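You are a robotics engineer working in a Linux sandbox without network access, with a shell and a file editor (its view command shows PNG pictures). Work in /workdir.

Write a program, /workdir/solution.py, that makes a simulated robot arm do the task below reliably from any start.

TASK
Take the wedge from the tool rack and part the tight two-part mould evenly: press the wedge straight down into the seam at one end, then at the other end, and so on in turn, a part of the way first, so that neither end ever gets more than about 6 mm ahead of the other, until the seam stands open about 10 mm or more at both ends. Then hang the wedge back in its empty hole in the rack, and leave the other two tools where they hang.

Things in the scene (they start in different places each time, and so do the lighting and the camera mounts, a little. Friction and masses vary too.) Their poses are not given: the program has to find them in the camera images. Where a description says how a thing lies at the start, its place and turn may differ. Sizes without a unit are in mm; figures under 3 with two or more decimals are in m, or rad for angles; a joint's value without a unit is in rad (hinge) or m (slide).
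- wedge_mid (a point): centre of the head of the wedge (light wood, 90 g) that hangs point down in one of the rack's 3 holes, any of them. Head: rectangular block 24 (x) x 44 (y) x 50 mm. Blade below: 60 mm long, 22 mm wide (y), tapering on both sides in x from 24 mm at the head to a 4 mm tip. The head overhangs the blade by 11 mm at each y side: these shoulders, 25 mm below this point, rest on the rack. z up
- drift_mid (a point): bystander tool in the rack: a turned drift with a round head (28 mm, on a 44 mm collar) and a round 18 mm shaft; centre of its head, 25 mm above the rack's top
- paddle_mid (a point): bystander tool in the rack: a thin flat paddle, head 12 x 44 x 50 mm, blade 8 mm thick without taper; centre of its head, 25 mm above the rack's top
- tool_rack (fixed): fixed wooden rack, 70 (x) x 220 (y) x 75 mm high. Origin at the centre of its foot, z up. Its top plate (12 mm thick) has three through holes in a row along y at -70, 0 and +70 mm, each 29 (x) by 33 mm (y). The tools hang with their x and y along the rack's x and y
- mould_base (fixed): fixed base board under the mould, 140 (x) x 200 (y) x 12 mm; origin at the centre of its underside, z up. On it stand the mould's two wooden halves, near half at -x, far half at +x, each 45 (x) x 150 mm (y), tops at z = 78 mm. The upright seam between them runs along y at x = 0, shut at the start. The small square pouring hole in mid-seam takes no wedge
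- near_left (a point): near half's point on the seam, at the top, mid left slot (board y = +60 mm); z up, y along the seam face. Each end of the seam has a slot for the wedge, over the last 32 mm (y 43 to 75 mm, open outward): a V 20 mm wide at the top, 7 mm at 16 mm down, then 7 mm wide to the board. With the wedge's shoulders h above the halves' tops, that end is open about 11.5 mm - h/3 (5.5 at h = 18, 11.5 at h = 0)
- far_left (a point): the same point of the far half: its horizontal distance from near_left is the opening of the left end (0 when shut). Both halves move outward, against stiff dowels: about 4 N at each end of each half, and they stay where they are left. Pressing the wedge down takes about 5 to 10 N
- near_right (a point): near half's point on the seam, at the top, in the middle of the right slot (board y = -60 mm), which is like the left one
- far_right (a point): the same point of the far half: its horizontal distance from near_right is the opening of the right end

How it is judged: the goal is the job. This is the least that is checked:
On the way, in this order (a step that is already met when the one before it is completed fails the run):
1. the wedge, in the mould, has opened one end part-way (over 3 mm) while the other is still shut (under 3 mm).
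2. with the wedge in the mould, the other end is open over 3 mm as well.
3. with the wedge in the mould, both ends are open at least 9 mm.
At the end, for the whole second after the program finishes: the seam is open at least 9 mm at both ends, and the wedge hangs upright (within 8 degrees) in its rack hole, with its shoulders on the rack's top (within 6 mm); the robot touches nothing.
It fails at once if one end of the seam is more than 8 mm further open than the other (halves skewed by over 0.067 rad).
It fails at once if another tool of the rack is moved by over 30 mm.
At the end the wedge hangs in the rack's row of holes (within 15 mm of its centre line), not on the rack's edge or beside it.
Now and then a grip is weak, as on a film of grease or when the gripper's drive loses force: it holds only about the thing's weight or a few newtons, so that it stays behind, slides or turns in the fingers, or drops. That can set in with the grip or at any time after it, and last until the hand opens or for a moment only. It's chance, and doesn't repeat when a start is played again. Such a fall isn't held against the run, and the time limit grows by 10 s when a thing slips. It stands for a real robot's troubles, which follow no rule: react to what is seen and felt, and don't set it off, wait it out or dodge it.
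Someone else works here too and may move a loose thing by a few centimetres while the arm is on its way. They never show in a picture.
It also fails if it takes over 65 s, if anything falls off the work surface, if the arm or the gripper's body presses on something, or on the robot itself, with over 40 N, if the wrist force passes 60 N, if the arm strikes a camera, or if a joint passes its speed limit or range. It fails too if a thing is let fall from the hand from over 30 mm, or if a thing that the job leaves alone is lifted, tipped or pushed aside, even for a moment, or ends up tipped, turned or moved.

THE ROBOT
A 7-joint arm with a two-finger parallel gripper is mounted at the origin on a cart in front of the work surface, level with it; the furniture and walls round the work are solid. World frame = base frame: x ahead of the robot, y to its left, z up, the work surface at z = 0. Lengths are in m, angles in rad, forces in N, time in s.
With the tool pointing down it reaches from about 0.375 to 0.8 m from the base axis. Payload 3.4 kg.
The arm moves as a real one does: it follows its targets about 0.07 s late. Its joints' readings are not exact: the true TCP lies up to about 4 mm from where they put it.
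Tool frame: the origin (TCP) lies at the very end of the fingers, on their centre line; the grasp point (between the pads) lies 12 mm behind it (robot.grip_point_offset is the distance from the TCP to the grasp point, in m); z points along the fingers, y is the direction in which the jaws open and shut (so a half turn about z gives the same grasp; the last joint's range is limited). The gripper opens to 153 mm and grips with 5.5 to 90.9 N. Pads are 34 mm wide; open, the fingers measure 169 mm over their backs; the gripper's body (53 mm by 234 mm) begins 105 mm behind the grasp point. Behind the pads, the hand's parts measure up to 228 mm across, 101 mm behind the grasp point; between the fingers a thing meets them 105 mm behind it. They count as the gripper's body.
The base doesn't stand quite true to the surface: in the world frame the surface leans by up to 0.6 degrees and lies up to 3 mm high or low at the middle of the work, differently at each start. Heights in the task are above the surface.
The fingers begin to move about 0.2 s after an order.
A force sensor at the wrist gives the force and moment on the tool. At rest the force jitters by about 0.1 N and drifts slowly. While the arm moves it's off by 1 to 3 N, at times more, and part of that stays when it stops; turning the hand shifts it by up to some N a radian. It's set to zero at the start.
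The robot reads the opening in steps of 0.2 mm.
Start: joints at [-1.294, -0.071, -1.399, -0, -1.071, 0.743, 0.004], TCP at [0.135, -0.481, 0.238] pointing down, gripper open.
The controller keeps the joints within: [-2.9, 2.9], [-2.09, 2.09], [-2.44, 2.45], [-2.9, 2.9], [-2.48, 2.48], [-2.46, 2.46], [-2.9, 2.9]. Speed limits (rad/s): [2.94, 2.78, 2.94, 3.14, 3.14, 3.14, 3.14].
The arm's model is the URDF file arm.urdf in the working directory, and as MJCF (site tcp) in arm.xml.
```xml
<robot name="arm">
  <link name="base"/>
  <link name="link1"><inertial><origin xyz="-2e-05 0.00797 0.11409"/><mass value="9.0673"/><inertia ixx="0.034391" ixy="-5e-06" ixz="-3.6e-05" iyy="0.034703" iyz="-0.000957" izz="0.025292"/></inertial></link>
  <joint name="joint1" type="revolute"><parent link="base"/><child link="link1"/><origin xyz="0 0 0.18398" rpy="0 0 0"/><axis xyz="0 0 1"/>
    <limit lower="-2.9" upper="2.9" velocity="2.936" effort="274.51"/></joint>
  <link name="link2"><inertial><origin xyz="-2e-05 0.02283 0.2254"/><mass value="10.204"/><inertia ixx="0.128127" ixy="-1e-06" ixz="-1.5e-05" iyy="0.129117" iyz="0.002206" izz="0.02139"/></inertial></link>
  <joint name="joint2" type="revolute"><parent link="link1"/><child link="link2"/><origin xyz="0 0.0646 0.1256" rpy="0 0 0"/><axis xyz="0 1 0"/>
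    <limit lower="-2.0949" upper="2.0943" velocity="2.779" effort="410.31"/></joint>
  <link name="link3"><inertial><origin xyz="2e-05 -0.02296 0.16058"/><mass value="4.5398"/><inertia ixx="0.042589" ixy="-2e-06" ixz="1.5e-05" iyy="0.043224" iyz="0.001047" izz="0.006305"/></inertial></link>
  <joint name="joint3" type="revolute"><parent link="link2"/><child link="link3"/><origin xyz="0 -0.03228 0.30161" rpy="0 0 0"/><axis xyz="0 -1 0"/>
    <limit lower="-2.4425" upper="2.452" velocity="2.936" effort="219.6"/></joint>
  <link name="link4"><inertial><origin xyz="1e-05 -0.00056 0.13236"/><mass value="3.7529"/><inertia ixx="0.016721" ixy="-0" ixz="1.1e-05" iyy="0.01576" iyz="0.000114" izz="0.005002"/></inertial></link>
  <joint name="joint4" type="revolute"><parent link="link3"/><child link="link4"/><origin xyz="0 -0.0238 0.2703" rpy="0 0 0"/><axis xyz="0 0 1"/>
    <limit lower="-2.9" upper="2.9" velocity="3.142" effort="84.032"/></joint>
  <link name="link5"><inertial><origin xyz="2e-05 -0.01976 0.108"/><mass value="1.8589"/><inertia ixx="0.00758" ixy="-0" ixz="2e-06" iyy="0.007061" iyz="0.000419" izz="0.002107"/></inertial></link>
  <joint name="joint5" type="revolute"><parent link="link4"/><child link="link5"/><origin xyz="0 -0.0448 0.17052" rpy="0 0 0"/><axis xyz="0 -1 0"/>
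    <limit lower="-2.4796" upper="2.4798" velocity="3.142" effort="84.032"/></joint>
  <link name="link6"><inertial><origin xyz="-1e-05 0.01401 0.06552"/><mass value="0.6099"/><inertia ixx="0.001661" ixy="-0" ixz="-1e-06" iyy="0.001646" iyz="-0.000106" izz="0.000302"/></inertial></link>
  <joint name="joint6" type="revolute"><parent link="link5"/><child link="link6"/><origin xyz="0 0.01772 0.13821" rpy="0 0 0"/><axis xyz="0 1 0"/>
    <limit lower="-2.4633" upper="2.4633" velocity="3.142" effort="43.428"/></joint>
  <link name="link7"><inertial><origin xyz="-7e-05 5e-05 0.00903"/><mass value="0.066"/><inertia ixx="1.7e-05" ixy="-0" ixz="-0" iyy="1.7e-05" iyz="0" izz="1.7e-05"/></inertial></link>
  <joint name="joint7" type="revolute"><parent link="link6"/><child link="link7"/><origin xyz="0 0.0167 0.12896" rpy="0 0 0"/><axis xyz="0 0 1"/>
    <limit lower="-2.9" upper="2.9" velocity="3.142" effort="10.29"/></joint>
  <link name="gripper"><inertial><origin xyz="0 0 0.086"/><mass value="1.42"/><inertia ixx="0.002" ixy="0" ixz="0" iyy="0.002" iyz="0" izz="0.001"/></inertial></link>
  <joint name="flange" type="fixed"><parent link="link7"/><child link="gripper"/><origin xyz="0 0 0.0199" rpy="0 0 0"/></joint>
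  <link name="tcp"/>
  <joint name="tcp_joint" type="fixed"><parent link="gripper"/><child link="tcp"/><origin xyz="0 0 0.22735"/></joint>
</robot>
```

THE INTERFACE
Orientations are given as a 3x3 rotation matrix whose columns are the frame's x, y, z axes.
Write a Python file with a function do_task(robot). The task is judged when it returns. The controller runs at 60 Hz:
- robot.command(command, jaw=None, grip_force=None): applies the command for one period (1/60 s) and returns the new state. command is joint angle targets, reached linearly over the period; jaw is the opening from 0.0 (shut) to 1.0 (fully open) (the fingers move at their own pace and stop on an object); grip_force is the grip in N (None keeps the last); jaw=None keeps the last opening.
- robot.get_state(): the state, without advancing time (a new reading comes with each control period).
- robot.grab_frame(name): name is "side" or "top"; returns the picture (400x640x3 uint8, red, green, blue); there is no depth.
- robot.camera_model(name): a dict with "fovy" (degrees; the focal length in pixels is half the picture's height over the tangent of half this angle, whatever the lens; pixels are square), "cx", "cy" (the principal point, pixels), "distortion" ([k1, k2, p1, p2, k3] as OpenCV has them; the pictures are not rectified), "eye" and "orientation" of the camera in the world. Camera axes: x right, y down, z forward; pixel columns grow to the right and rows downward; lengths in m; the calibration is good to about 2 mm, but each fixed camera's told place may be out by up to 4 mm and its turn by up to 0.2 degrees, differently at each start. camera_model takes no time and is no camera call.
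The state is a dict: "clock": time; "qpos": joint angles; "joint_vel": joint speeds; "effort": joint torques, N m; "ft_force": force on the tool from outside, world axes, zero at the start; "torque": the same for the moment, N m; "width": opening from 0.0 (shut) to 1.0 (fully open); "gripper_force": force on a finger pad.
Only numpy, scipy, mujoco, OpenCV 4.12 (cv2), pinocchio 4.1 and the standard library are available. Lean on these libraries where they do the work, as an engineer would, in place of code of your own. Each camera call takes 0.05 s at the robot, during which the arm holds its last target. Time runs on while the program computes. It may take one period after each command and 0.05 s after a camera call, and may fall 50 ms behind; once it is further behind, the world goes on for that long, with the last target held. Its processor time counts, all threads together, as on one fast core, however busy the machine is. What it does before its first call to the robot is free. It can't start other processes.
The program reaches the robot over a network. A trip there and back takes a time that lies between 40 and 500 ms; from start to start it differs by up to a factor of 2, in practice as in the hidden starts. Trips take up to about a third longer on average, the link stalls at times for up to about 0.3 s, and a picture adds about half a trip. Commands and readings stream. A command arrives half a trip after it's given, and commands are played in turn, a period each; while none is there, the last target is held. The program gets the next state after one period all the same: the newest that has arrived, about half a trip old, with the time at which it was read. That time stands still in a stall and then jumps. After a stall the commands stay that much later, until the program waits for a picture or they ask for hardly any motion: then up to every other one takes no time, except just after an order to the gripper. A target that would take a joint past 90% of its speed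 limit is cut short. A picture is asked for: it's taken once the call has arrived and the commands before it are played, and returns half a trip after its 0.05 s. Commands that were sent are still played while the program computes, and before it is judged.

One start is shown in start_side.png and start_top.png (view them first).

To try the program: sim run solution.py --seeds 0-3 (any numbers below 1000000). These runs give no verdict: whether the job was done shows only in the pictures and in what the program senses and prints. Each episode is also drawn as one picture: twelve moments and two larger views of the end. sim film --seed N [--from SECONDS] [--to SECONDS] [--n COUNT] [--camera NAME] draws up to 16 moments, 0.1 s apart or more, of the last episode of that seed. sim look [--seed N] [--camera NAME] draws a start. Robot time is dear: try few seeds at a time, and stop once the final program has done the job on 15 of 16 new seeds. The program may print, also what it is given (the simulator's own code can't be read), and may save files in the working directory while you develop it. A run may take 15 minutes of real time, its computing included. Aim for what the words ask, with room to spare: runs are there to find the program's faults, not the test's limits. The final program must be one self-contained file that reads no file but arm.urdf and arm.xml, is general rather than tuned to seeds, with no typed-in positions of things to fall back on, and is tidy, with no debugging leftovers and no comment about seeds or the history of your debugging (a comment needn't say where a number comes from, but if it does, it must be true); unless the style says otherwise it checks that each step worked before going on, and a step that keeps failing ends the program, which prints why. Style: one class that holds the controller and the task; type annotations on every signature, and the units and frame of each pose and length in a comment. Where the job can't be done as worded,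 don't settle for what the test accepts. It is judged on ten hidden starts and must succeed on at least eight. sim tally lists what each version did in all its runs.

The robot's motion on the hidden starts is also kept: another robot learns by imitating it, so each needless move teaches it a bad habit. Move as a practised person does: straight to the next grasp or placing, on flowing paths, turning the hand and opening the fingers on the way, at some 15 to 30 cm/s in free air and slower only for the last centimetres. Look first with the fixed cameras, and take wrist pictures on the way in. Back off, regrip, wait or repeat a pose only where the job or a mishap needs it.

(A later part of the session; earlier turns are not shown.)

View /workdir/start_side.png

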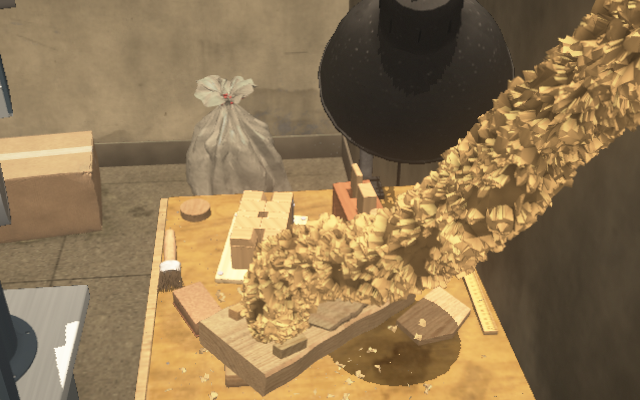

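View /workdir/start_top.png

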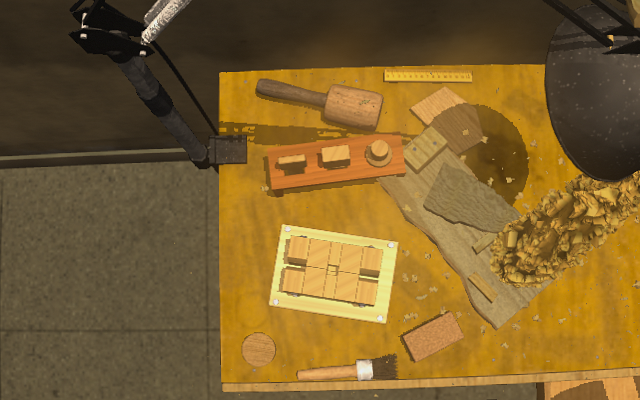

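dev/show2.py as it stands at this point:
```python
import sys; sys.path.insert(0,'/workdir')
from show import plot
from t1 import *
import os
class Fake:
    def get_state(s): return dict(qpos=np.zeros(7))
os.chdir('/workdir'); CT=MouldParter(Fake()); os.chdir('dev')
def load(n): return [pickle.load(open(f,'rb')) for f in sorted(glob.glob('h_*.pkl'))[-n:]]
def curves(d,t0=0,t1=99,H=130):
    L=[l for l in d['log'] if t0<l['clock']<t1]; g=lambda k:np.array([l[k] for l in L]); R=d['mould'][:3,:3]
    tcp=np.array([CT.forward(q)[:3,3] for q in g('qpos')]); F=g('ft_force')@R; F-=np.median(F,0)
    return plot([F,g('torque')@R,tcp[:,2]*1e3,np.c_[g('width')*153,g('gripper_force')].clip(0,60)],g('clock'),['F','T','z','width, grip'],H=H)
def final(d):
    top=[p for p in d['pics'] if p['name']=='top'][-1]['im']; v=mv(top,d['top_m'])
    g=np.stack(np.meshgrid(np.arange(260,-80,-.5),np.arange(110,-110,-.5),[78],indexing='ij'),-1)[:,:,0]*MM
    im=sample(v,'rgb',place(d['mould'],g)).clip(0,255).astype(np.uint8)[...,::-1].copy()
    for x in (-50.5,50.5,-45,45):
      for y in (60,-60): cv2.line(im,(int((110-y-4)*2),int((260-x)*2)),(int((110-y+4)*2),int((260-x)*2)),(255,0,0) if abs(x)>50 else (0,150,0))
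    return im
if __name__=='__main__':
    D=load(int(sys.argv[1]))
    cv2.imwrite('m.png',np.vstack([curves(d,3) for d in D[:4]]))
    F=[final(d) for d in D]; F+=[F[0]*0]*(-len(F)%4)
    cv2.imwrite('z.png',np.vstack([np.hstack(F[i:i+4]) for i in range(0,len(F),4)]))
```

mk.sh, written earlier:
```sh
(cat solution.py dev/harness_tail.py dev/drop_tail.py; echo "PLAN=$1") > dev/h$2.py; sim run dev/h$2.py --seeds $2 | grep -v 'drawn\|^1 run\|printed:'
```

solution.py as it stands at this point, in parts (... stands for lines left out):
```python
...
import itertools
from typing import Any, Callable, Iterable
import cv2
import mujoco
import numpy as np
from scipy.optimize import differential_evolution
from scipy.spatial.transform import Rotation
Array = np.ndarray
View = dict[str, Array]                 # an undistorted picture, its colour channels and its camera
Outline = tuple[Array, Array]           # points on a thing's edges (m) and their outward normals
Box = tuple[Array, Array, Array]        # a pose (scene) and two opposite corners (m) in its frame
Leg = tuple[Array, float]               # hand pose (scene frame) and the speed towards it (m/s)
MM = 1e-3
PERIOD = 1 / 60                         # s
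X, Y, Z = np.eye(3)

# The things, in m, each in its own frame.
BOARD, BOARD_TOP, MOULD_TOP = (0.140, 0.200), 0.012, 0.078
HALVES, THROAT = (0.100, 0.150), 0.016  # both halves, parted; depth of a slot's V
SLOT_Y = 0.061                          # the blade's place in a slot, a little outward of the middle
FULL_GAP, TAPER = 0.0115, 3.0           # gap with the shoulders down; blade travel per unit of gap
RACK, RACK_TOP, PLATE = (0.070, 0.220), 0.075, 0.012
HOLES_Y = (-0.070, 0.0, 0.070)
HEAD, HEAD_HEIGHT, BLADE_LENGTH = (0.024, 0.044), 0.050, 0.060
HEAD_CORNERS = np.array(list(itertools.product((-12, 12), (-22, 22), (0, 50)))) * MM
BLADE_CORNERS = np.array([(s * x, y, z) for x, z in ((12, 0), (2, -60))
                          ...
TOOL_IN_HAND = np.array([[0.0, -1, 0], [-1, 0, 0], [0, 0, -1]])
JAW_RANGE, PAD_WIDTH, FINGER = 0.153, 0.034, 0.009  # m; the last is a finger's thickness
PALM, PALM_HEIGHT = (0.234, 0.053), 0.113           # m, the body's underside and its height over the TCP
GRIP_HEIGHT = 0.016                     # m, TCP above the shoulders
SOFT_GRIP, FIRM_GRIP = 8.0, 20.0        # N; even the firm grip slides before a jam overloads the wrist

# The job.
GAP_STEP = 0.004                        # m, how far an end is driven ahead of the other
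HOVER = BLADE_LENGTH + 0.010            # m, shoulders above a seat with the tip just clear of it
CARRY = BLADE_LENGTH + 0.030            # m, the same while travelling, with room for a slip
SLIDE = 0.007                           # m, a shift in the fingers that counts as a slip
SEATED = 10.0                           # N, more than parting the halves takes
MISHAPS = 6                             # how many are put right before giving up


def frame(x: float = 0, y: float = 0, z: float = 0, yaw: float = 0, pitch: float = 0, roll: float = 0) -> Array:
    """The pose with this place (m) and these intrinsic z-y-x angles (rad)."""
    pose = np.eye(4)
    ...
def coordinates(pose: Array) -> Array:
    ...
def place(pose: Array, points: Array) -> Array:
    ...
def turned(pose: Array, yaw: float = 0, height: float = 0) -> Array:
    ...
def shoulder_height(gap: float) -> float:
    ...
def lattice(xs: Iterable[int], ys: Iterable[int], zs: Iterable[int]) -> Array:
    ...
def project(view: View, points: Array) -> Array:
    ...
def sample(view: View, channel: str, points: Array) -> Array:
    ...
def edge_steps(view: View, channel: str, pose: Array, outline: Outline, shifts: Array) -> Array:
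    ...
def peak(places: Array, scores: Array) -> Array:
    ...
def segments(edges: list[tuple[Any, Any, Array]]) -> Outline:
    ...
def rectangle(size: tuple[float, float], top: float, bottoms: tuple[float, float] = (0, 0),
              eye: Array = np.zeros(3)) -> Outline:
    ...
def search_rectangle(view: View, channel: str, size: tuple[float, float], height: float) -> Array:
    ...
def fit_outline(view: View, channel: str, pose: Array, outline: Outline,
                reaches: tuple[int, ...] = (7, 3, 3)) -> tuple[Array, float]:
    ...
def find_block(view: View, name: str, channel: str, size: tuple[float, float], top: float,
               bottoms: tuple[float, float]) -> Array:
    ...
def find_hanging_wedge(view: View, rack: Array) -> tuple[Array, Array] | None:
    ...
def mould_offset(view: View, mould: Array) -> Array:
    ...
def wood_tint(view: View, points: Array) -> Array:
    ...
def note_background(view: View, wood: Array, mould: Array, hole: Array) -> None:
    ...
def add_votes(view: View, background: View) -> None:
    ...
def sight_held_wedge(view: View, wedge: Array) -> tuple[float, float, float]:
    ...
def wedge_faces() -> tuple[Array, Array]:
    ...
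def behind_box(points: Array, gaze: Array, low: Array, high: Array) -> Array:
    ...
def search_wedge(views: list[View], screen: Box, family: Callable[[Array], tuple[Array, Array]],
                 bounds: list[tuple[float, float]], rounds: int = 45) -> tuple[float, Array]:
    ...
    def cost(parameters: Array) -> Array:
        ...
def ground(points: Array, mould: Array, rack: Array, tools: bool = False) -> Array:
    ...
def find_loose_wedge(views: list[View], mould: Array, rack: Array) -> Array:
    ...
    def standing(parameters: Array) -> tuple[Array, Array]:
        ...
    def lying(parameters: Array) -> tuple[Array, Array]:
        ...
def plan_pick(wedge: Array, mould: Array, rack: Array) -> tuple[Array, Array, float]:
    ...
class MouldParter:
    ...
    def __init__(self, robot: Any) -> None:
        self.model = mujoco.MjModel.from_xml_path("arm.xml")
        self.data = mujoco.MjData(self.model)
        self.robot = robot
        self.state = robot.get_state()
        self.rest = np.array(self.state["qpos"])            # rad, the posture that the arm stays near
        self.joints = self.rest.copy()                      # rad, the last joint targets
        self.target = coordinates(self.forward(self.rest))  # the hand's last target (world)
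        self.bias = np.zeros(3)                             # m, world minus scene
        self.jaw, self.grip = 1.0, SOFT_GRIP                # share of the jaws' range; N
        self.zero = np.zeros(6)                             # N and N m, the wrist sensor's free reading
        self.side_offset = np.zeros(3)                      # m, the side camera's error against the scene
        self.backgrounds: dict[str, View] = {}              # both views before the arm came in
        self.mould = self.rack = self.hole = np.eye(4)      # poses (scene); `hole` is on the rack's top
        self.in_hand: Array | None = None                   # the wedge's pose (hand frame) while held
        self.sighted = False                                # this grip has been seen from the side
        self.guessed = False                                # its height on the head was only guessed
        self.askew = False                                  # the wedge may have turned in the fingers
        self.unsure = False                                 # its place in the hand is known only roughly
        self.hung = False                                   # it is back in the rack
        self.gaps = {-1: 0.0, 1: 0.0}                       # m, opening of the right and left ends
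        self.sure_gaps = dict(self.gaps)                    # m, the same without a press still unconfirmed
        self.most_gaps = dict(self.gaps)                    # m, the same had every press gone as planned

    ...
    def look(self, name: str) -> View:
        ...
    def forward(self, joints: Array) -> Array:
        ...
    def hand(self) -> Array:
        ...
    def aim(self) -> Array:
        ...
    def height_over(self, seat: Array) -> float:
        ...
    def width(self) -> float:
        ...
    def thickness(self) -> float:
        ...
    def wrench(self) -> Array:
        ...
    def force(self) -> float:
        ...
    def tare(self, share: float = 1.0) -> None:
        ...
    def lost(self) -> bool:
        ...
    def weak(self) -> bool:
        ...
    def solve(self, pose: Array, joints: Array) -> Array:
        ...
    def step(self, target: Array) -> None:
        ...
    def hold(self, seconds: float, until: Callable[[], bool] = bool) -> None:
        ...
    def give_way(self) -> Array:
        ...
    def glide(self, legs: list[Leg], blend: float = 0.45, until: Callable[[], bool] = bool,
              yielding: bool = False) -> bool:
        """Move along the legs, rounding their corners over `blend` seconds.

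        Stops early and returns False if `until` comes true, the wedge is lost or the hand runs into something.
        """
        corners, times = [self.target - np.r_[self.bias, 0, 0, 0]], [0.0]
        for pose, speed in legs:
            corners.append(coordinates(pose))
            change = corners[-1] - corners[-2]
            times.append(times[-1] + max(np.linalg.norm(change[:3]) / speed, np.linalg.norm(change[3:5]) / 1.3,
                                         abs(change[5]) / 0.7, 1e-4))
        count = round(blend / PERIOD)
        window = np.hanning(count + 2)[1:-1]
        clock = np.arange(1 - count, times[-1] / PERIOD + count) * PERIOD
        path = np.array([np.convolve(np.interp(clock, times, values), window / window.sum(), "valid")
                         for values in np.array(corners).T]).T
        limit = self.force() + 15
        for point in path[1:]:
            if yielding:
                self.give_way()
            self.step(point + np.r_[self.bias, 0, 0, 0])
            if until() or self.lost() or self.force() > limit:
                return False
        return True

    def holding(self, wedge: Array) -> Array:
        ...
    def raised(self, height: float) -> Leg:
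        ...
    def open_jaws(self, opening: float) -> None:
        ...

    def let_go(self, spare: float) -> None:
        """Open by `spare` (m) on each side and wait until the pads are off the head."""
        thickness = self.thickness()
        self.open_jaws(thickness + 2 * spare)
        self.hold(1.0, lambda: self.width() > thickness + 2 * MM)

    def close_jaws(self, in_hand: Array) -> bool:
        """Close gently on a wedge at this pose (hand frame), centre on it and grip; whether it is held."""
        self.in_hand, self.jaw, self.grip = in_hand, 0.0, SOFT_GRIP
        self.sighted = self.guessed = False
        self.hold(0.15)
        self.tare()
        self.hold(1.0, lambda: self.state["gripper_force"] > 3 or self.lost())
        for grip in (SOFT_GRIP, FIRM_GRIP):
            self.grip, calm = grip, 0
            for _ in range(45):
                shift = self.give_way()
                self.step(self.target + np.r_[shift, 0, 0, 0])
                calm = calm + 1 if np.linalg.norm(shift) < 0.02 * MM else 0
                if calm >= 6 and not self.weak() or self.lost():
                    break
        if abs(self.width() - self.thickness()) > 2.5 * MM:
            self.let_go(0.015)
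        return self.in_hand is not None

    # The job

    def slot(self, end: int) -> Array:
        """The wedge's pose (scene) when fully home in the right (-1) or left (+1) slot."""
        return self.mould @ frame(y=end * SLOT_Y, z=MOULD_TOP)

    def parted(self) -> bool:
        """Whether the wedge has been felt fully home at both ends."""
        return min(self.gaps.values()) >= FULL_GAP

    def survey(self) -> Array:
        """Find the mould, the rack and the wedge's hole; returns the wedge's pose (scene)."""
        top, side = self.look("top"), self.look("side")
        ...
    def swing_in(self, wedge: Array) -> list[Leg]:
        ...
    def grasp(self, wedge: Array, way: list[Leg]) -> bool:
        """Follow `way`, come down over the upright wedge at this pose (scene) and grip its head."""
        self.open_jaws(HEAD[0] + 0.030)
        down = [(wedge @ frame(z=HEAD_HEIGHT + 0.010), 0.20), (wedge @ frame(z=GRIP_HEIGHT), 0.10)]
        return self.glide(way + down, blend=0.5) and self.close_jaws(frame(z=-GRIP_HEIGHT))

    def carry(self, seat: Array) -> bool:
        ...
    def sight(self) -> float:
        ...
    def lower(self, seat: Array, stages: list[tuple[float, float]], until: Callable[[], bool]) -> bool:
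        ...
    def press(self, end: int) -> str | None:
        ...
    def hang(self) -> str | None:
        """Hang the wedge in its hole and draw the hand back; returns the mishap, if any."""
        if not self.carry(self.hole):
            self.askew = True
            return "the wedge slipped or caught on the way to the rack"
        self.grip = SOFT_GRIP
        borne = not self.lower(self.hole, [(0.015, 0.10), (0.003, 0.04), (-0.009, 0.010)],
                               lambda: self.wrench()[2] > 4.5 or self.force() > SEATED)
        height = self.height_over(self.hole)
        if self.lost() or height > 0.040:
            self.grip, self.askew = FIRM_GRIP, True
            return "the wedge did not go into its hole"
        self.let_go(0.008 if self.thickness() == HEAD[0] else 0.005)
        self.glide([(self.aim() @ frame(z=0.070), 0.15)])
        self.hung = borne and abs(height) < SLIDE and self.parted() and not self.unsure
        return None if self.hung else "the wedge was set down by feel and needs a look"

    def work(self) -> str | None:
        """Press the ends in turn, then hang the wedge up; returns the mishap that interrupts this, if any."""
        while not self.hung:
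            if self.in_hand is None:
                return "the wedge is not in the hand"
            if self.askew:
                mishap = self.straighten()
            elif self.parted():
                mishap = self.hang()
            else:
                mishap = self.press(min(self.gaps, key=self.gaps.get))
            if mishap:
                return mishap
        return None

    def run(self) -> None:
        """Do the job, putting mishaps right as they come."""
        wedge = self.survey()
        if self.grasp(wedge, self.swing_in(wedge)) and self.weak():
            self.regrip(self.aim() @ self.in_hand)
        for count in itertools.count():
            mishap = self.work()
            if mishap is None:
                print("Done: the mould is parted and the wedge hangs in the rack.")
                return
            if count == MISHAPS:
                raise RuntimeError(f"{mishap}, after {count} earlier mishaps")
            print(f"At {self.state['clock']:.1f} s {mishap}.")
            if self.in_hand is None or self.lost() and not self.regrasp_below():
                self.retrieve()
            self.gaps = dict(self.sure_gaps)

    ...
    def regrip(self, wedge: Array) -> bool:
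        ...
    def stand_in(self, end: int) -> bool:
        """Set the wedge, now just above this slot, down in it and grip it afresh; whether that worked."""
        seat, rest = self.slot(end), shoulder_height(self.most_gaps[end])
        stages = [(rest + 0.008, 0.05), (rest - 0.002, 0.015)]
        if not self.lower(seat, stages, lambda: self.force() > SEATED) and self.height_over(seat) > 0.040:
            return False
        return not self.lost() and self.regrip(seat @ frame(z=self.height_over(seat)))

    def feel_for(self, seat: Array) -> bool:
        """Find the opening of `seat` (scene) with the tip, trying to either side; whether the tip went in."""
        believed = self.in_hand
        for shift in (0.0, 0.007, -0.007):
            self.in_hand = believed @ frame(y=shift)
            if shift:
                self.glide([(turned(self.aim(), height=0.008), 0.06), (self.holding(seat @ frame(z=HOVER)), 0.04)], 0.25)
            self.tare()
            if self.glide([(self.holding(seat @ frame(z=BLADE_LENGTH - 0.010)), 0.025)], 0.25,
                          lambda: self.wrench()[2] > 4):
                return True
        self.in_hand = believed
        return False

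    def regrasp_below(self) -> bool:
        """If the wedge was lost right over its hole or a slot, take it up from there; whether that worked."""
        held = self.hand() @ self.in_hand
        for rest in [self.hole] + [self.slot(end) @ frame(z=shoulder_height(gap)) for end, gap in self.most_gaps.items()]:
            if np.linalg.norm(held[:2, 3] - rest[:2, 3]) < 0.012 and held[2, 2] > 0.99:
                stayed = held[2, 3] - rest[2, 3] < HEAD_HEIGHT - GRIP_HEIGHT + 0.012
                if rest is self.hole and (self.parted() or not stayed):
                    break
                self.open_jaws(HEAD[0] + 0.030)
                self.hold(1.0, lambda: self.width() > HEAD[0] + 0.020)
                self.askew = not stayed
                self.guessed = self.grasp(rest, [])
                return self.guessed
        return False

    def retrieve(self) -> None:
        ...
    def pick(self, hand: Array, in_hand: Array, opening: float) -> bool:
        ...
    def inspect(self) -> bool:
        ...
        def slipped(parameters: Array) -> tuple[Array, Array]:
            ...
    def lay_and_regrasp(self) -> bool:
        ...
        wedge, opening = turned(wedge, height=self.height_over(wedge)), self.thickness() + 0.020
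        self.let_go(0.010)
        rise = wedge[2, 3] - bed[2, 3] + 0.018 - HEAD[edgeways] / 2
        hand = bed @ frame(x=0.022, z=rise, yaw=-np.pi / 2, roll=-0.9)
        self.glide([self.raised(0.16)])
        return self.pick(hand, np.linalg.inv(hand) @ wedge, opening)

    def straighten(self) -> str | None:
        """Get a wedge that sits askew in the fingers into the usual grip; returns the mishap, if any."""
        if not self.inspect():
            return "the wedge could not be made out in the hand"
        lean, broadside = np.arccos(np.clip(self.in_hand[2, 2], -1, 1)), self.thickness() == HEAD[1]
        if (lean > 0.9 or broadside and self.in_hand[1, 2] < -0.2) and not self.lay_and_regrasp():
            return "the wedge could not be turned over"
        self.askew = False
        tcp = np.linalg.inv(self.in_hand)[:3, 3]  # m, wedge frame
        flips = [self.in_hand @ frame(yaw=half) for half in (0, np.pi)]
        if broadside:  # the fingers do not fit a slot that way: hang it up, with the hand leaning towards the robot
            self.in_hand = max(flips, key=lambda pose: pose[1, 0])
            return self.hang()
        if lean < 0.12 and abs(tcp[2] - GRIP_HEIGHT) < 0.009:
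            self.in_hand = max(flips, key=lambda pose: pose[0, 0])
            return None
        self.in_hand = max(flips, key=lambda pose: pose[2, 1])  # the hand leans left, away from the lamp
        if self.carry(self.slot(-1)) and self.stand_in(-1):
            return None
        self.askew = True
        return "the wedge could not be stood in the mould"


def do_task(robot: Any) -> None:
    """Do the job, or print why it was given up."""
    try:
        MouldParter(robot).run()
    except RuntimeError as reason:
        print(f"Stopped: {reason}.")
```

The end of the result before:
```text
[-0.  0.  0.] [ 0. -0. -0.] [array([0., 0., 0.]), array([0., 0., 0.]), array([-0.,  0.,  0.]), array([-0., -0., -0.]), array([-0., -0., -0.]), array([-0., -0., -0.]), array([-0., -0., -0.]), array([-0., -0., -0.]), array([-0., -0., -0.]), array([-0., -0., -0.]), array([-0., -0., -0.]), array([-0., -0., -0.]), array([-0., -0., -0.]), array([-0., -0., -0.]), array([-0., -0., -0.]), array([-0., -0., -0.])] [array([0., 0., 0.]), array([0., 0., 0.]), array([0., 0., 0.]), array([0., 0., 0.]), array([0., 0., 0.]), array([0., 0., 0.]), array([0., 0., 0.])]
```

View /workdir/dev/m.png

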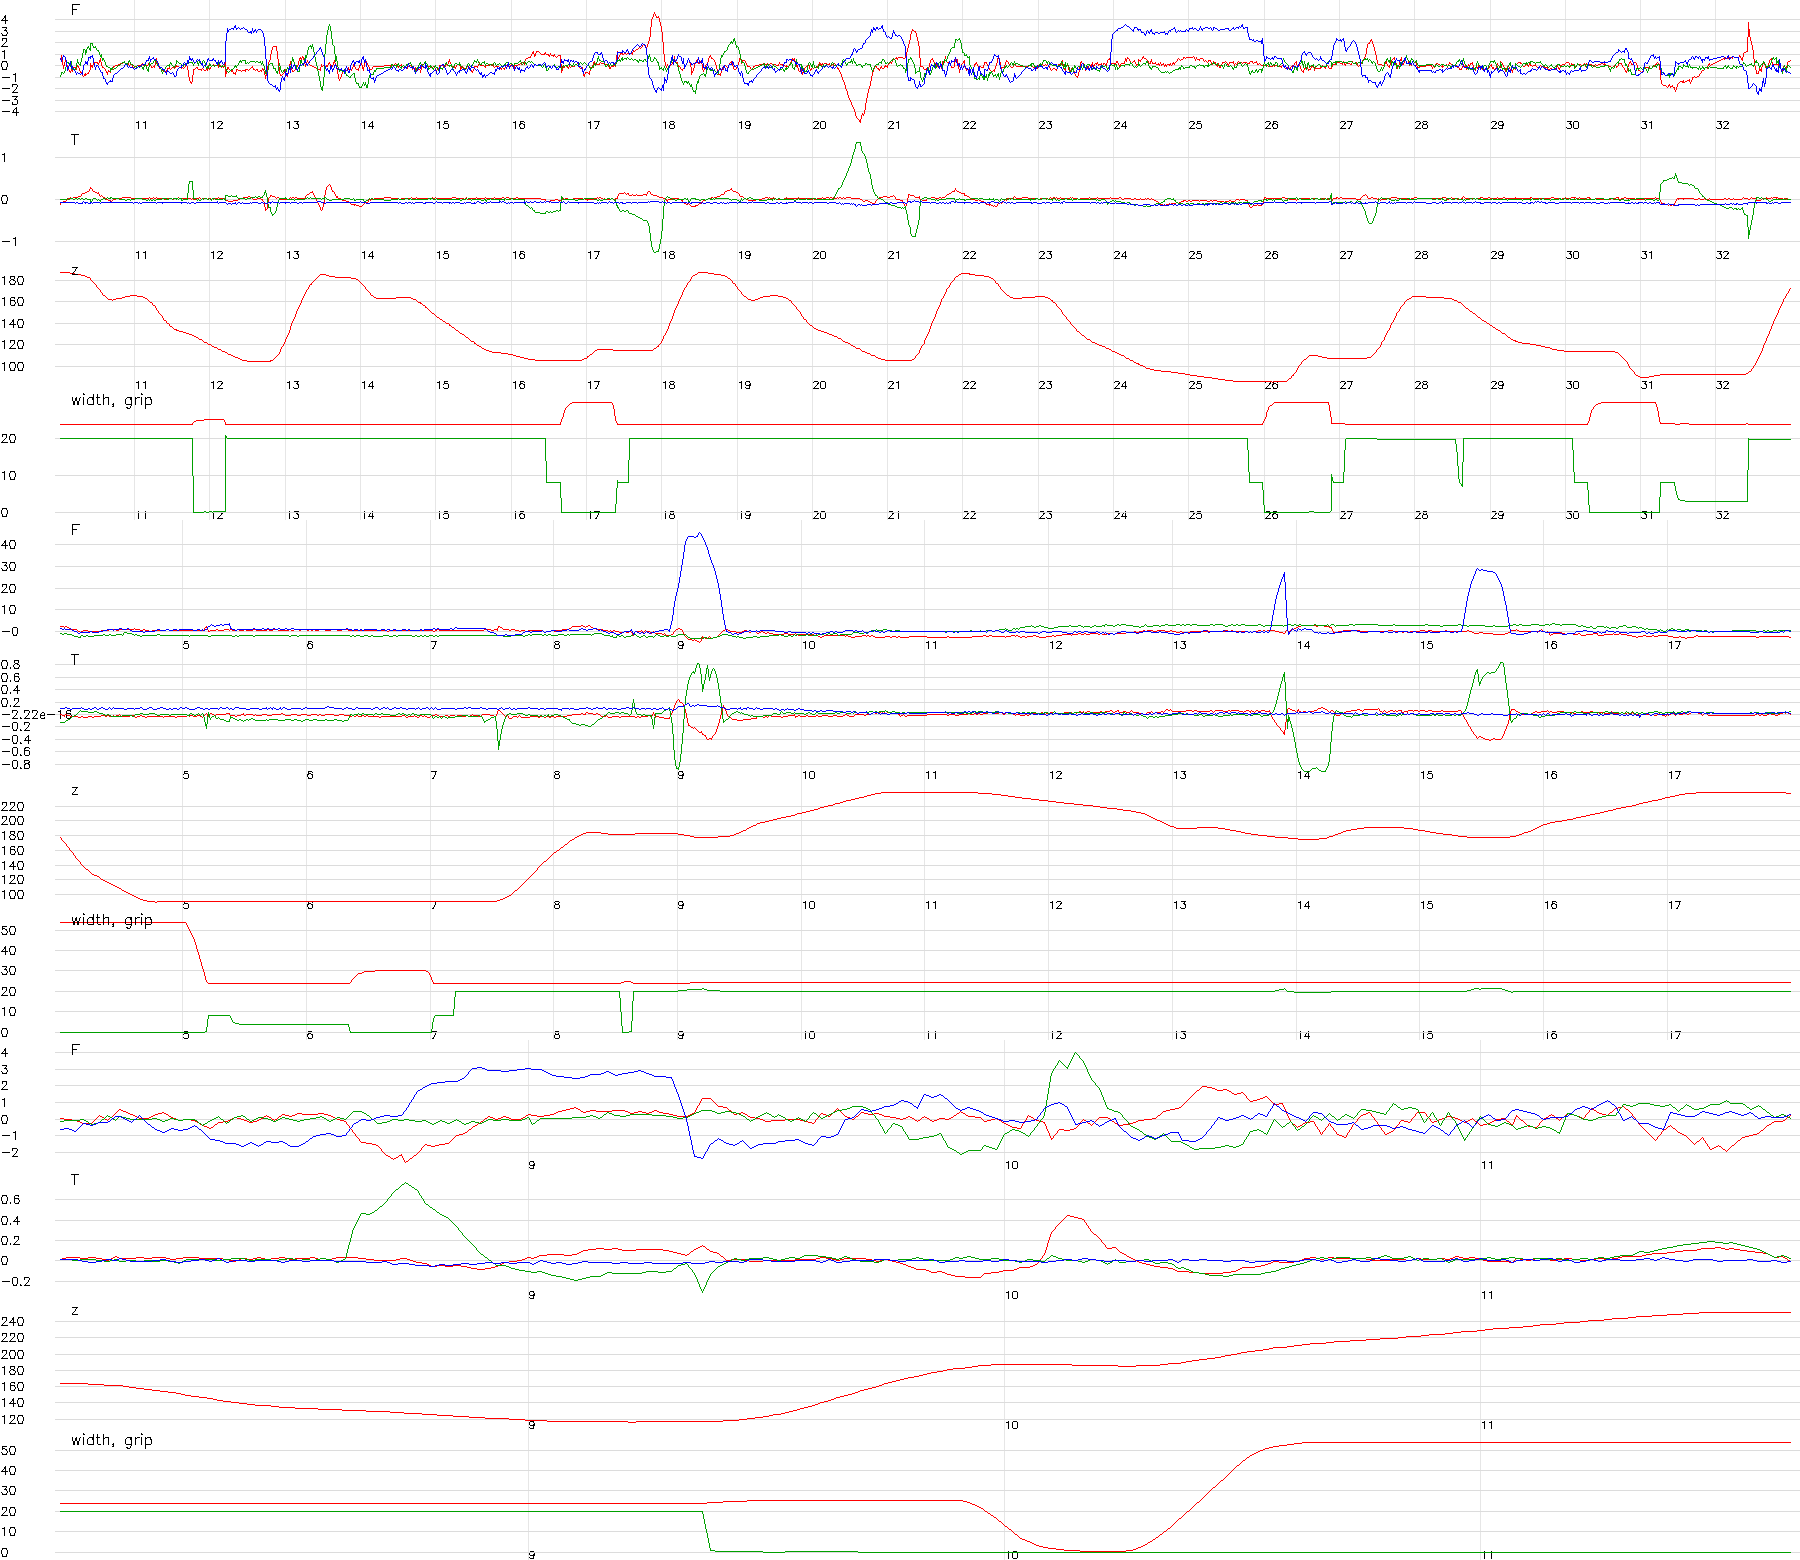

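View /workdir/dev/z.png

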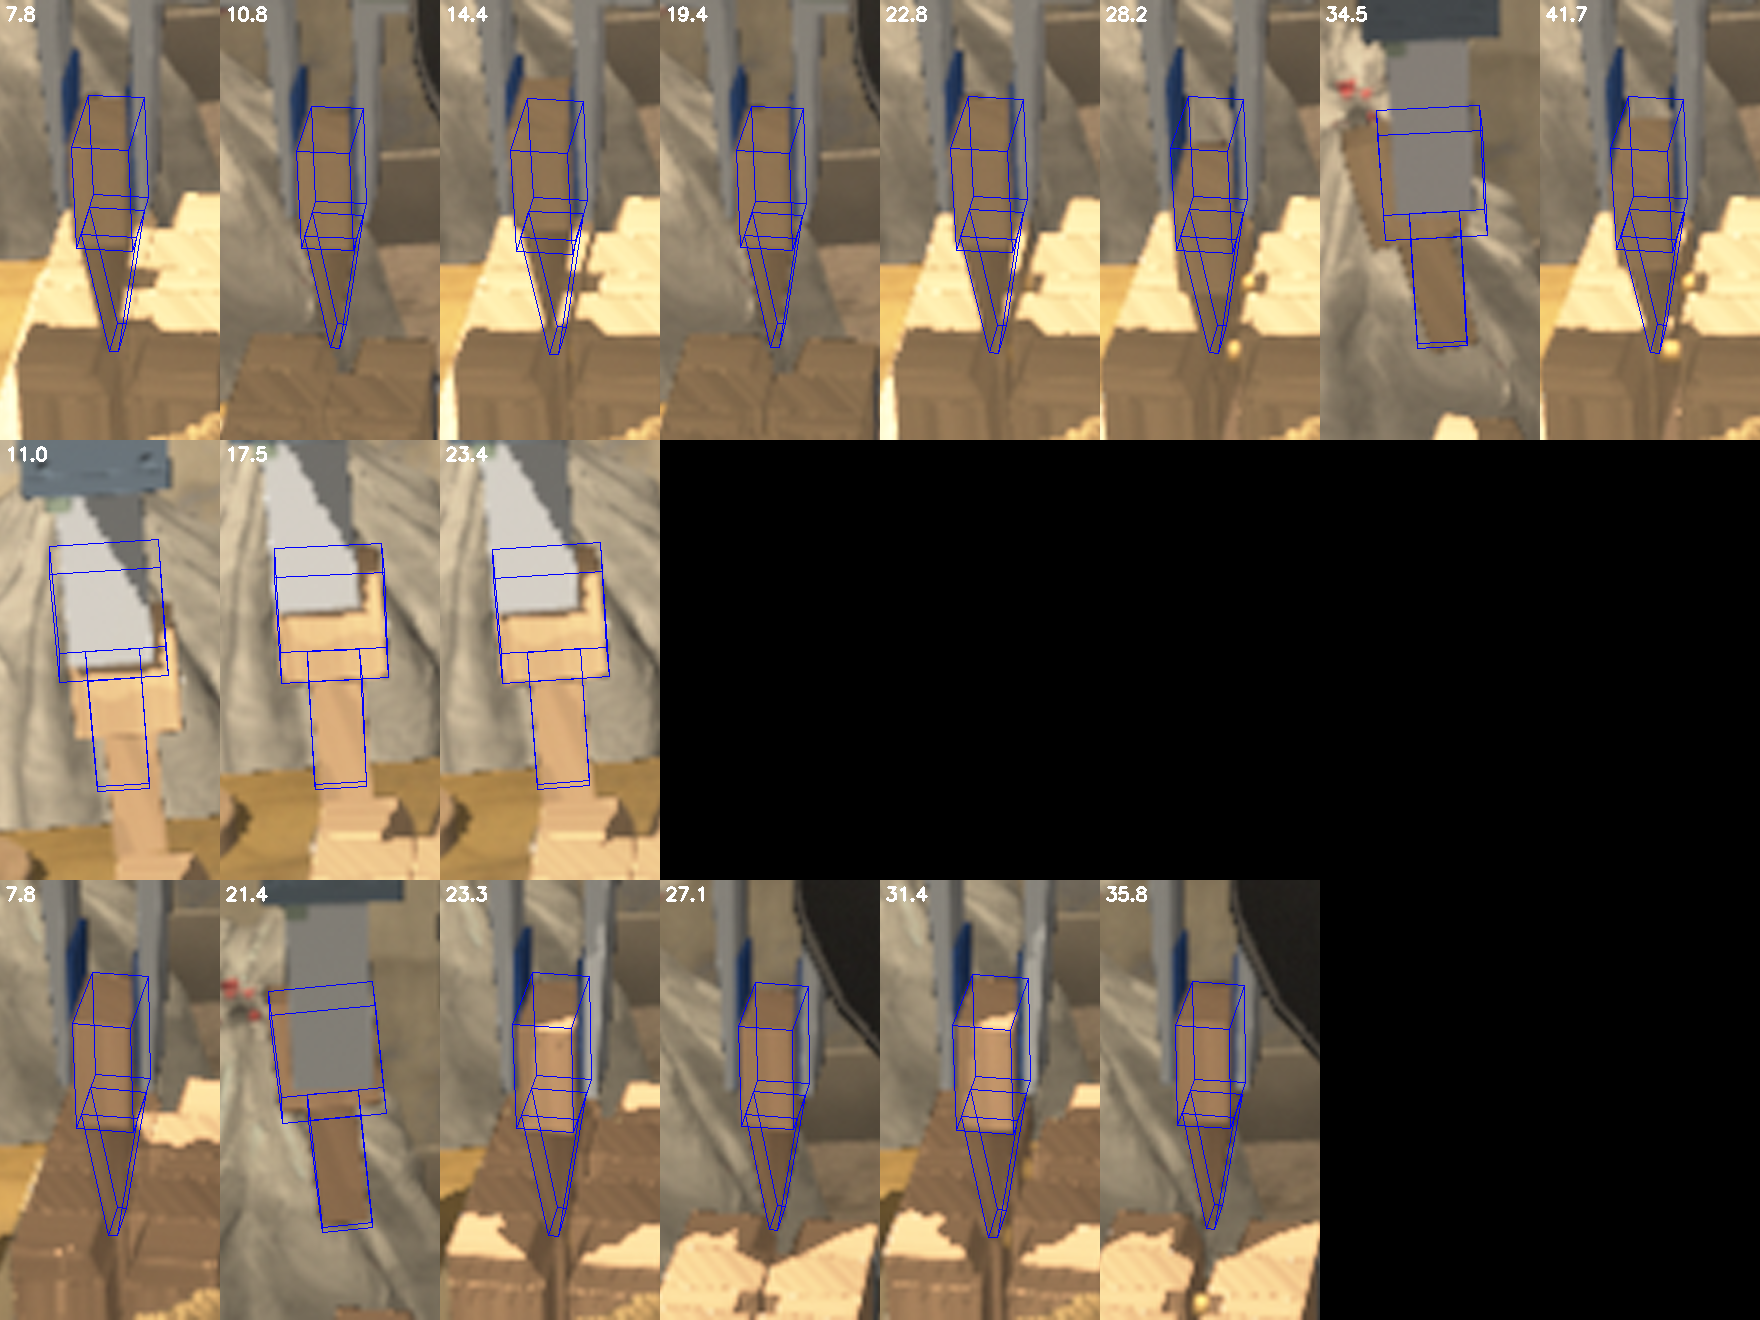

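```bash
cd /workdir; python - <<'E'
s=open('solution.py').read()
def rep(a,b):
    global s
    assert s.count(a)==1,(a,s.count(a)); s=s.replace(a,b)
def fn(name,new):
    global s
    a=s.index('    def %s('%name); b=s.index('\n    def ',a+10) if '\n    def ' in s[a+10:] else s.index('\n\ndef do_task')
    c=s.find('\n    # ',a,b)
    s=s[:a]+new.lstrip('\n')+s[(c if c>0 else b):]
rep("SLOT_Y = 0.061                          # the blade's place in a slot, a little outward of the middle","SLOT_Y = 0.060                          # middle of a slot")
rep("SEATED = 10.0                           # N, more than parting the halves takes","JAM = 12.0                              # N, more than parting the halves takes")
s=s.replace("SEATED","JAM")
rep('''        limit = self.force() + 15
        for point in path[1:]:
            if yielding:
''','''        limit = 15.0
        for index, point in enumerate(path[1:]):
            if index < 20:  # the load that the last move ended with is still being read
                limit = max(limit, self.force() + 10)
            if yielding:
''')
fn('close_jaws','''
    def squeeze(self) -> None:
        """Close gently, let the hand centre itself on the head, then grip firmly."""
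        self.jaw, self.grip = 0.0, SOFT_GRIP
        self.hold(0.15)
        self.tare()
        self.hold(1.0, lambda: self.state["gripper_force"] > 2 or self.lost())
        for grip in (SOFT_GRIP, FIRM_GRIP):
            self.grip, calm = grip, 0
            for _ in range(45):
                shift = self.give_way()
                self.step(self.target + np.r_[shift, 0, 0, 0])
                calm = calm + 1 if np.linalg.norm(shift) < 0.02 * MM else 0
                if calm >= (30 if self.weak() else 6) or self.lost():
                    break

    def close_jaws(self, in_hand: Array) -> bool:
        """Grip a wedge that rests at this pose (hand frame), afresh if the grip is weak; whether it is held."""
        self.sighted = self.guessed = False
        for _ in range(3):
            self.in_hand = in_hand
            self.squeeze()
            if abs(self.width() - self.thickness()) > 2.5 * MM:
                self.let_go(0.015)
                return False
            if not self.weak():
                return True
            print(f"At {self.state['clock']:.1f} s the grip was weak.")
            self.let_go(0.003)
        raise RuntimeError("the gripper keeps losing its force")
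''')
rep('''        if self.grasp(wedge, self.swing_in(wedge)) and self.weak():
            self.regrip(self.aim() @ self.in_hand)
''','''        self.grasp(wedge, self.swing_in(wedge))
''')
fn('slot','''
    def slot(self, end: int) -> Array:
        """The wedge's pose (scene) when fully home in the right (-1) or left (+1) slot."""
        outward = 0.003 * self.unsure  # the slot is open outward, so that is the safe side to err on
        return self.mould @ frame(y=end * (SLOT_Y + outward), z=MOULD_TOP)
''')
rep("Whether the wedge has been felt fully home at both ends.","Whether both ends are known to be fully open.")
rep("min(self.gaps.values()) >= FULL_GAP","min(self.sure_gaps.values()) >= FULL_GAP")
fn('press','''
    def check_hold(self, end: int) -> str | None:
        """Bring the wedge over this slot and see that it still sits right; returns the mishap, if any."""
        if not self.carry(self.slot(end)):
            self.askew = True
            return "the wedge slipped or caught on the way to a slot"
        slide = self.sight()
        if slide or self.weak():
            self.in_hand, self.askew = self.in_hand @ frame(z=slide), slide < 0
            if not self.stand_in(end):
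                self.askew = True
            return "the wedge slid in the fingers" if slide else "the grip went weak"
        self.sure_gaps = dict(self.gaps)  # the wedge kept its place, so it went as deep as the hand did
        return None

    def press(self, end: int) -> str | None:
        """Drive the wedge down until this end is a step ahead of the other; returns the mishap, if any."""
        seat, bite = self.slot(end), shoulder_height(self.gaps[end])
        gap = min(self.gaps[-end] + GAP_STEP, FULL_GAP)
        self.most_gaps[end] = max(self.most_gaps[end], gap)
        stages = [(bite + 0.010, 0.08), (shoulder_height(gap), 0.035)]
        if gap == FULL_GAP:  # creep the last of the way, feeling for the shoulder's touch
            stages[1:] = [(0.0035, 0.035), (-0.003, 0.008)]

        def home() -> bool:
            return self.height_over(seat) < SLIDE and self.wrench()[2] > self.resistance + 3.5

        def slipping() -> bool:
            return self.weak() and self.height_over(seat) < bite

        arrived = self.lower(seat, stages, lambda: home() or slipping() or self.force() > JAM)
        if self.lost():
            return "the wedge slipped out in the slot"
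        if slipping():
            self.regrip(end)
            return "the grip was too weak to press"
        if home():
            self.in_hand = self.in_hand @ frame(z=-self.height_over(seat))
            self.sure_gaps[end] = gap
        elif arrived:
            self.resistance = max(self.resistance, self.wrench()[2])
        else:
            self.askew = True
            return "the wedge jammed on its way into the slot"
        self.gaps[end] = gap
        print(f"{'Left' if end > 0 else 'Right'} end pressed to {gap / MM:.1f} mm{', shoulder felt' * home()}.")
        return None
'''.replace('''        if home():
            self.in_hand''','''        felt = home()
        if felt:
            self.in_hand''').replace("* home()}","* felt}").replace("felt = home()","felt = bool(home())"))
rep("        self.hung = False  ","        self.resistance = 3.5                               # N, the most that pressing has taken\n        self.hung = False  ")
rep('''        if not self.carry(self.hole):
            self.askew = True
''','''        if self.thickness() == HEAD[0]:
            self.lean_to(-1 if place(np.linalg.inv(self.rack), self.hole[:3, 3])[1] > 0.03 else 1)
        if not self.carry(self.hole):
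            self.askew = True
''')
rep("self.hung = borne and abs(height) < SLIDE and self.parted() and not self.unsure","self.hung = borne and abs(height) < 0.009 and self.parted()")
rep('"the wedge was set down by feel and needs a look"','"the wedge was put in the rack and needs a fresh look"')
rep('''            else:
                mishap = self.press(min(self.gaps, key=self.gaps.get))
''','''            elif min(self.gaps.values()) >= FULL_GAP:  # the last press was not felt home, so look before leaving
                mishap = self.check_hold(min(self.sure_gaps, key=self.sure_gaps.get))
            else:
                end = min(self.gaps, key=self.gaps.get)
                mishap = self.check_hold(end) or self.press(end)
''')
fn('regrip','''
    def regrip(self, end: int) -> bool:
        """Open a little round the wedge, which stands in this slot, and grip it afresh from above."""
        seat = self.slot(end)
        wedge = seat @ frame(z=self.height_over(seat))
        hand = wedge @ frame(z=GRIP_HEIGHT, yaw=np.pi * (wedge[:3, 0] @ self.aim()[:3, 0] < 0))
        self.askew = self.askew or self.height_over(seat) < 0.004  # left on one shoulder, it tips outward
        self.let_go(0.003)
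        self.guessed = self.glide([(hand, 0.08)], blend=0.3) and self.close_jaws(np.linalg.inv(hand) @ wedge)
        self.unsure = True
        return self.guessed
''')
rep("self.regrip(seat @ frame(z=self.height_over(seat)))","self.regrip(end)")
fn('feel_for','''
    def feel_for(self, seat: Array) -> bool:
        """Find the opening of `seat` (scene) with the tip, trying to each side; whether the tip went in."""
        believed = self.in_hand
        for x, y in ((0, 0), (0, 0.007), (0, -0.007), (0.008, 0), (-0.008, 0)):
            self.in_hand = believed @ frame(x, y)
            if x or y:
                self.glide([(self.holding(seat @ frame(z=HOVER)), 0.05)], 0.25)
            self.tare()
            if self.glide([(self.holding(seat @ frame(z=BLADE_LENGTH - 0.013)), 0.022)], 0.25,
                          lambda: self.wrench()[2] > 2.5):
                return True
            self.glide([(self.holding(seat @ frame(z=HOVER)), 0.06)], 0.2)
        self.in_hand = believed
        return False

    def lean_to(self, side: int) -> None:
        """Choose the wedge's half turn: a leaning hand leans to this side (+1 left), clear of the lamp and its arm."""
        if self.in_hand[2, 1] * side < -0.12:
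            self.in_hand = self.in_hand @ frame(yaw=np.pi)
''')
rep("                self.askew = not stayed\n","                self.askew = not stayed or rest is not self.hole and rest[2, 3] < MOULD_TOP + 0.004\n                self.unsure = self.unsure or rest is not self.hole\n")
fn('straighten','''
    def straighten(self) -> str | None:
        """Get a wedge that sits askew in the fingers into a grip fit for work; returns the mishap, if any."""
        if not self.inspect():
            return "the wedge could not be made out in the hand"
        lean, broadside = np.arccos(np.clip(self.in_hand[2, 2], -1, 1)), self.thickness() == HEAD[1]
        if (lean > 0.9 or broadside and self.in_hand[1, 2] < -0.2) and not self.lay_and_regrasp():
            return "the wedge could not be turned over"
        flips = [self.in_hand @ frame(yaw=half) for half in (0, np.pi)]
        if broadside:  # it cannot be pressed that way: hang it up, with the hand leaning towards the robot
            self.in_hand, self.askew = max(flips, key=lambda pose: pose[1, 0]), False
            return self.hang()
        self.in_hand = max(flips, key=lambda pose: pose[0, 0])
        self.lean_to(1)
        above_shoulders = np.linalg.inv(self.in_hand)[2, 3]  # m, the TCP's height on the head
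        if lean < 0.28 and 0.008 < above_shoulders < (0.045 if self.parted() else 0.034):
            self.askew = False
            return None
        end = min(self.most_gaps, key=self.most_gaps.get)  # the tighter slot holds it up better
        return None if self.carry(self.slot(end)) and self.stand_in(end) else "the wedge could not be stood in the mould"
''')
rep("            if self.in_hand is None:\n                return \"the wedge is not in the hand\"","            if self.in_hand is None or self.lost():\n                return \"the wedge is not in the hand\"")
open('solution.py','w').write(s)
E
sed -i "s/st\['t'\]=32/st['t']=24/" dev/drop_tail.py
(sh dev/mk.sh "('drop',2,.15)" 13 > dev/o1 & sh dev/mk.sh "('press',1,.055)" 18 > dev/o2 & sh dev/mk.sh "('stay',3,0)" 19 >dev/o3 & sh dev/mk.sh "('slide',0,.5)" 20 > dev/o4; wait); cat dev/o[1-4]; cd dev; python show2.py 4
```

View /workdir/dev/z.png

```text
seed 13: stopped at 61.03 s: the arm or the gripper's body pressed on something with over 40 N (arm wrist2 on task_lamp_c0) (61.03 s, 5.05 s of it while the program computed)
  peaks (forces smoothed over 0.04 s; joint_speed as a share of its limit): {'wrist_N': 15.84, 'joint_speed': 0.5}
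    fault drop 2 0.15
        sight 0.0 [  0.   0. -17.   0.] 7.5
    Right end pressed to 4.0 mm.
        sight 0.0 [  0.   0. -17.   0.] 10.5
    Left end pressed to 8.0 mm.
    At 13.2 s the wedge slipped or caught on the way to a slot.
        regrasp_below False [  0.   0. -17.   0.] 13.2
        pick True [  0. -12. -12.  29.] 22.0
        retrieve None [  0. -12. -12.  29.] 22.7
        inspect True [ -0.  -8. -12.  27.] 25.1
        feel_for True [ -0.  -8. -12.  27.] 28.4
        regrip True [  0.   0. -16.   0.] 31.5
        stand_in True [  0.   0. -16.   0.] 31.5
        inspect True [  0. -12. -16. -26.] 34.1
        feel_for True [  0. -12. -16. -26.] 37.2
        regrip False None 40.9
        stand_in False None 40.9
    At 40.9 s the wedge could not be stood in the mould.
        pick True [ -0.  25.  10. -90.] 51.0
        retrieve None [ -0.  25.  10. -90.] 51.7
        inspect True [ -0.  30.   9. -93.] 54.5
seed 18: ran (43.34 s, 0.26 s of it while the program computed)
  peaks (forces smoothed over 0.04 s; joint_speed as a share of its limit): {'wrist_N': 5.86, 'joint_speed': 0.35}
    fault press 1 0.06
        sight 0.0 [  0.   0. -16.   0.] 7.8
    Right end pressed to 4.0 mm.
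        sight 0.0 [  0.   0. -16.   0.] 10.8
    Left end pressed to 8.0 mm.
        sight 0.009000000000000001 [  0.   0. -16.   0.] 14.3
        regrip True [  0.   0. -16.   0.] 17.6
        stand_in True [  0.   0. -16.   0.] 17.6
    At 17.6 s the wedge slid in the fingers.
        sight 0.0 [  0.   0. -16.   0.] 19.3
        feel_for True [  0.   0. -16.   0.] 20.6
    Left end pressed to 8.0 mm.
        sight 0.0 [  0.   0. -16.   0.] 23.9
        feel_for True [  0.   0. -16.   0.] 25.1
    Right end pressed to 11.5 mm.
        sight 0.0 [  0.   0. -16.   0.] 29.3
        feel_for True [  0.   0. -16.   0.] 30.5
    Left end pressed to 11.5 mm.
        sight 0.0 [  0.   0. -16.   0.] 33.8
        feel_for True [  0.   0. -16.   0.] 36.9
        hang None None 39.5
    Done: the mould is parted and the wedge hangs in the rack.
    end 39.4667
    saved 1799226152978
seed 19: ran (38.03 s, 0.35 s of it while the program computed)
  peaks (forces smoothed over 0.04 s; joint_speed as a share of its limit): {'wrist_N': 18.17, 'joint_speed': 0.45}
    fault stay 3 0
    At 5.9 s the grip was weak.
        sight 0.0 [  0.   0. -17.   0.] 9.2
    Right end pressed to 4.0 mm.
        sight 0.0 [  0.   0. -17.   0.] 12.3
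    Left end pressed to 8.0 mm.
        sight 0.0 [  0.   0. -17.   0.] 15.9
    Right end pressed to 11.5 mm, shoulder felt.
    At 18.7 s the wedge slipped or caught on the way to a slot.
        regrasp_below True [  0.   0. -16.   0.] 21.0
        inspect True [  0.  -3. -12.  -4.] 23.4
        sight 0.0 [  0.  -3. -14.  -4.] 25.5
        feel_for True [  0.  -3. -14.  -4.] 26.7
    Left end pressed to 11.5 mm, shoulder felt.
        feel_for True [ -0.  -3. -11.  -4.] 32.1
        hang None None 34.2
    Done: the mould is parted and the wedge hangs in the rack.
    end 34.175
    saved 1799226149482
seed 20: ran (24.1 s, 4.92 s of it while the program computed)
  peaks (forces smoothed over 0.04 s; joint_speed as a share of its limit): {'wrist_N': 4.46, 'joint_speed': 0.36}
    fault slide 0 0.5
    At 7.3 s the wedge slipped or caught on the way to a slot.
        regrasp_below False [  0.   0. -16.   0.] 7.3
        pick False None 16.5
        retrieve None None 16.5
    At 16.5 s the wedge is not in the hand.
    Stopped the wedge lies where the fingers cannot get at it
    end 21.7167
    saved 1799226142647
```

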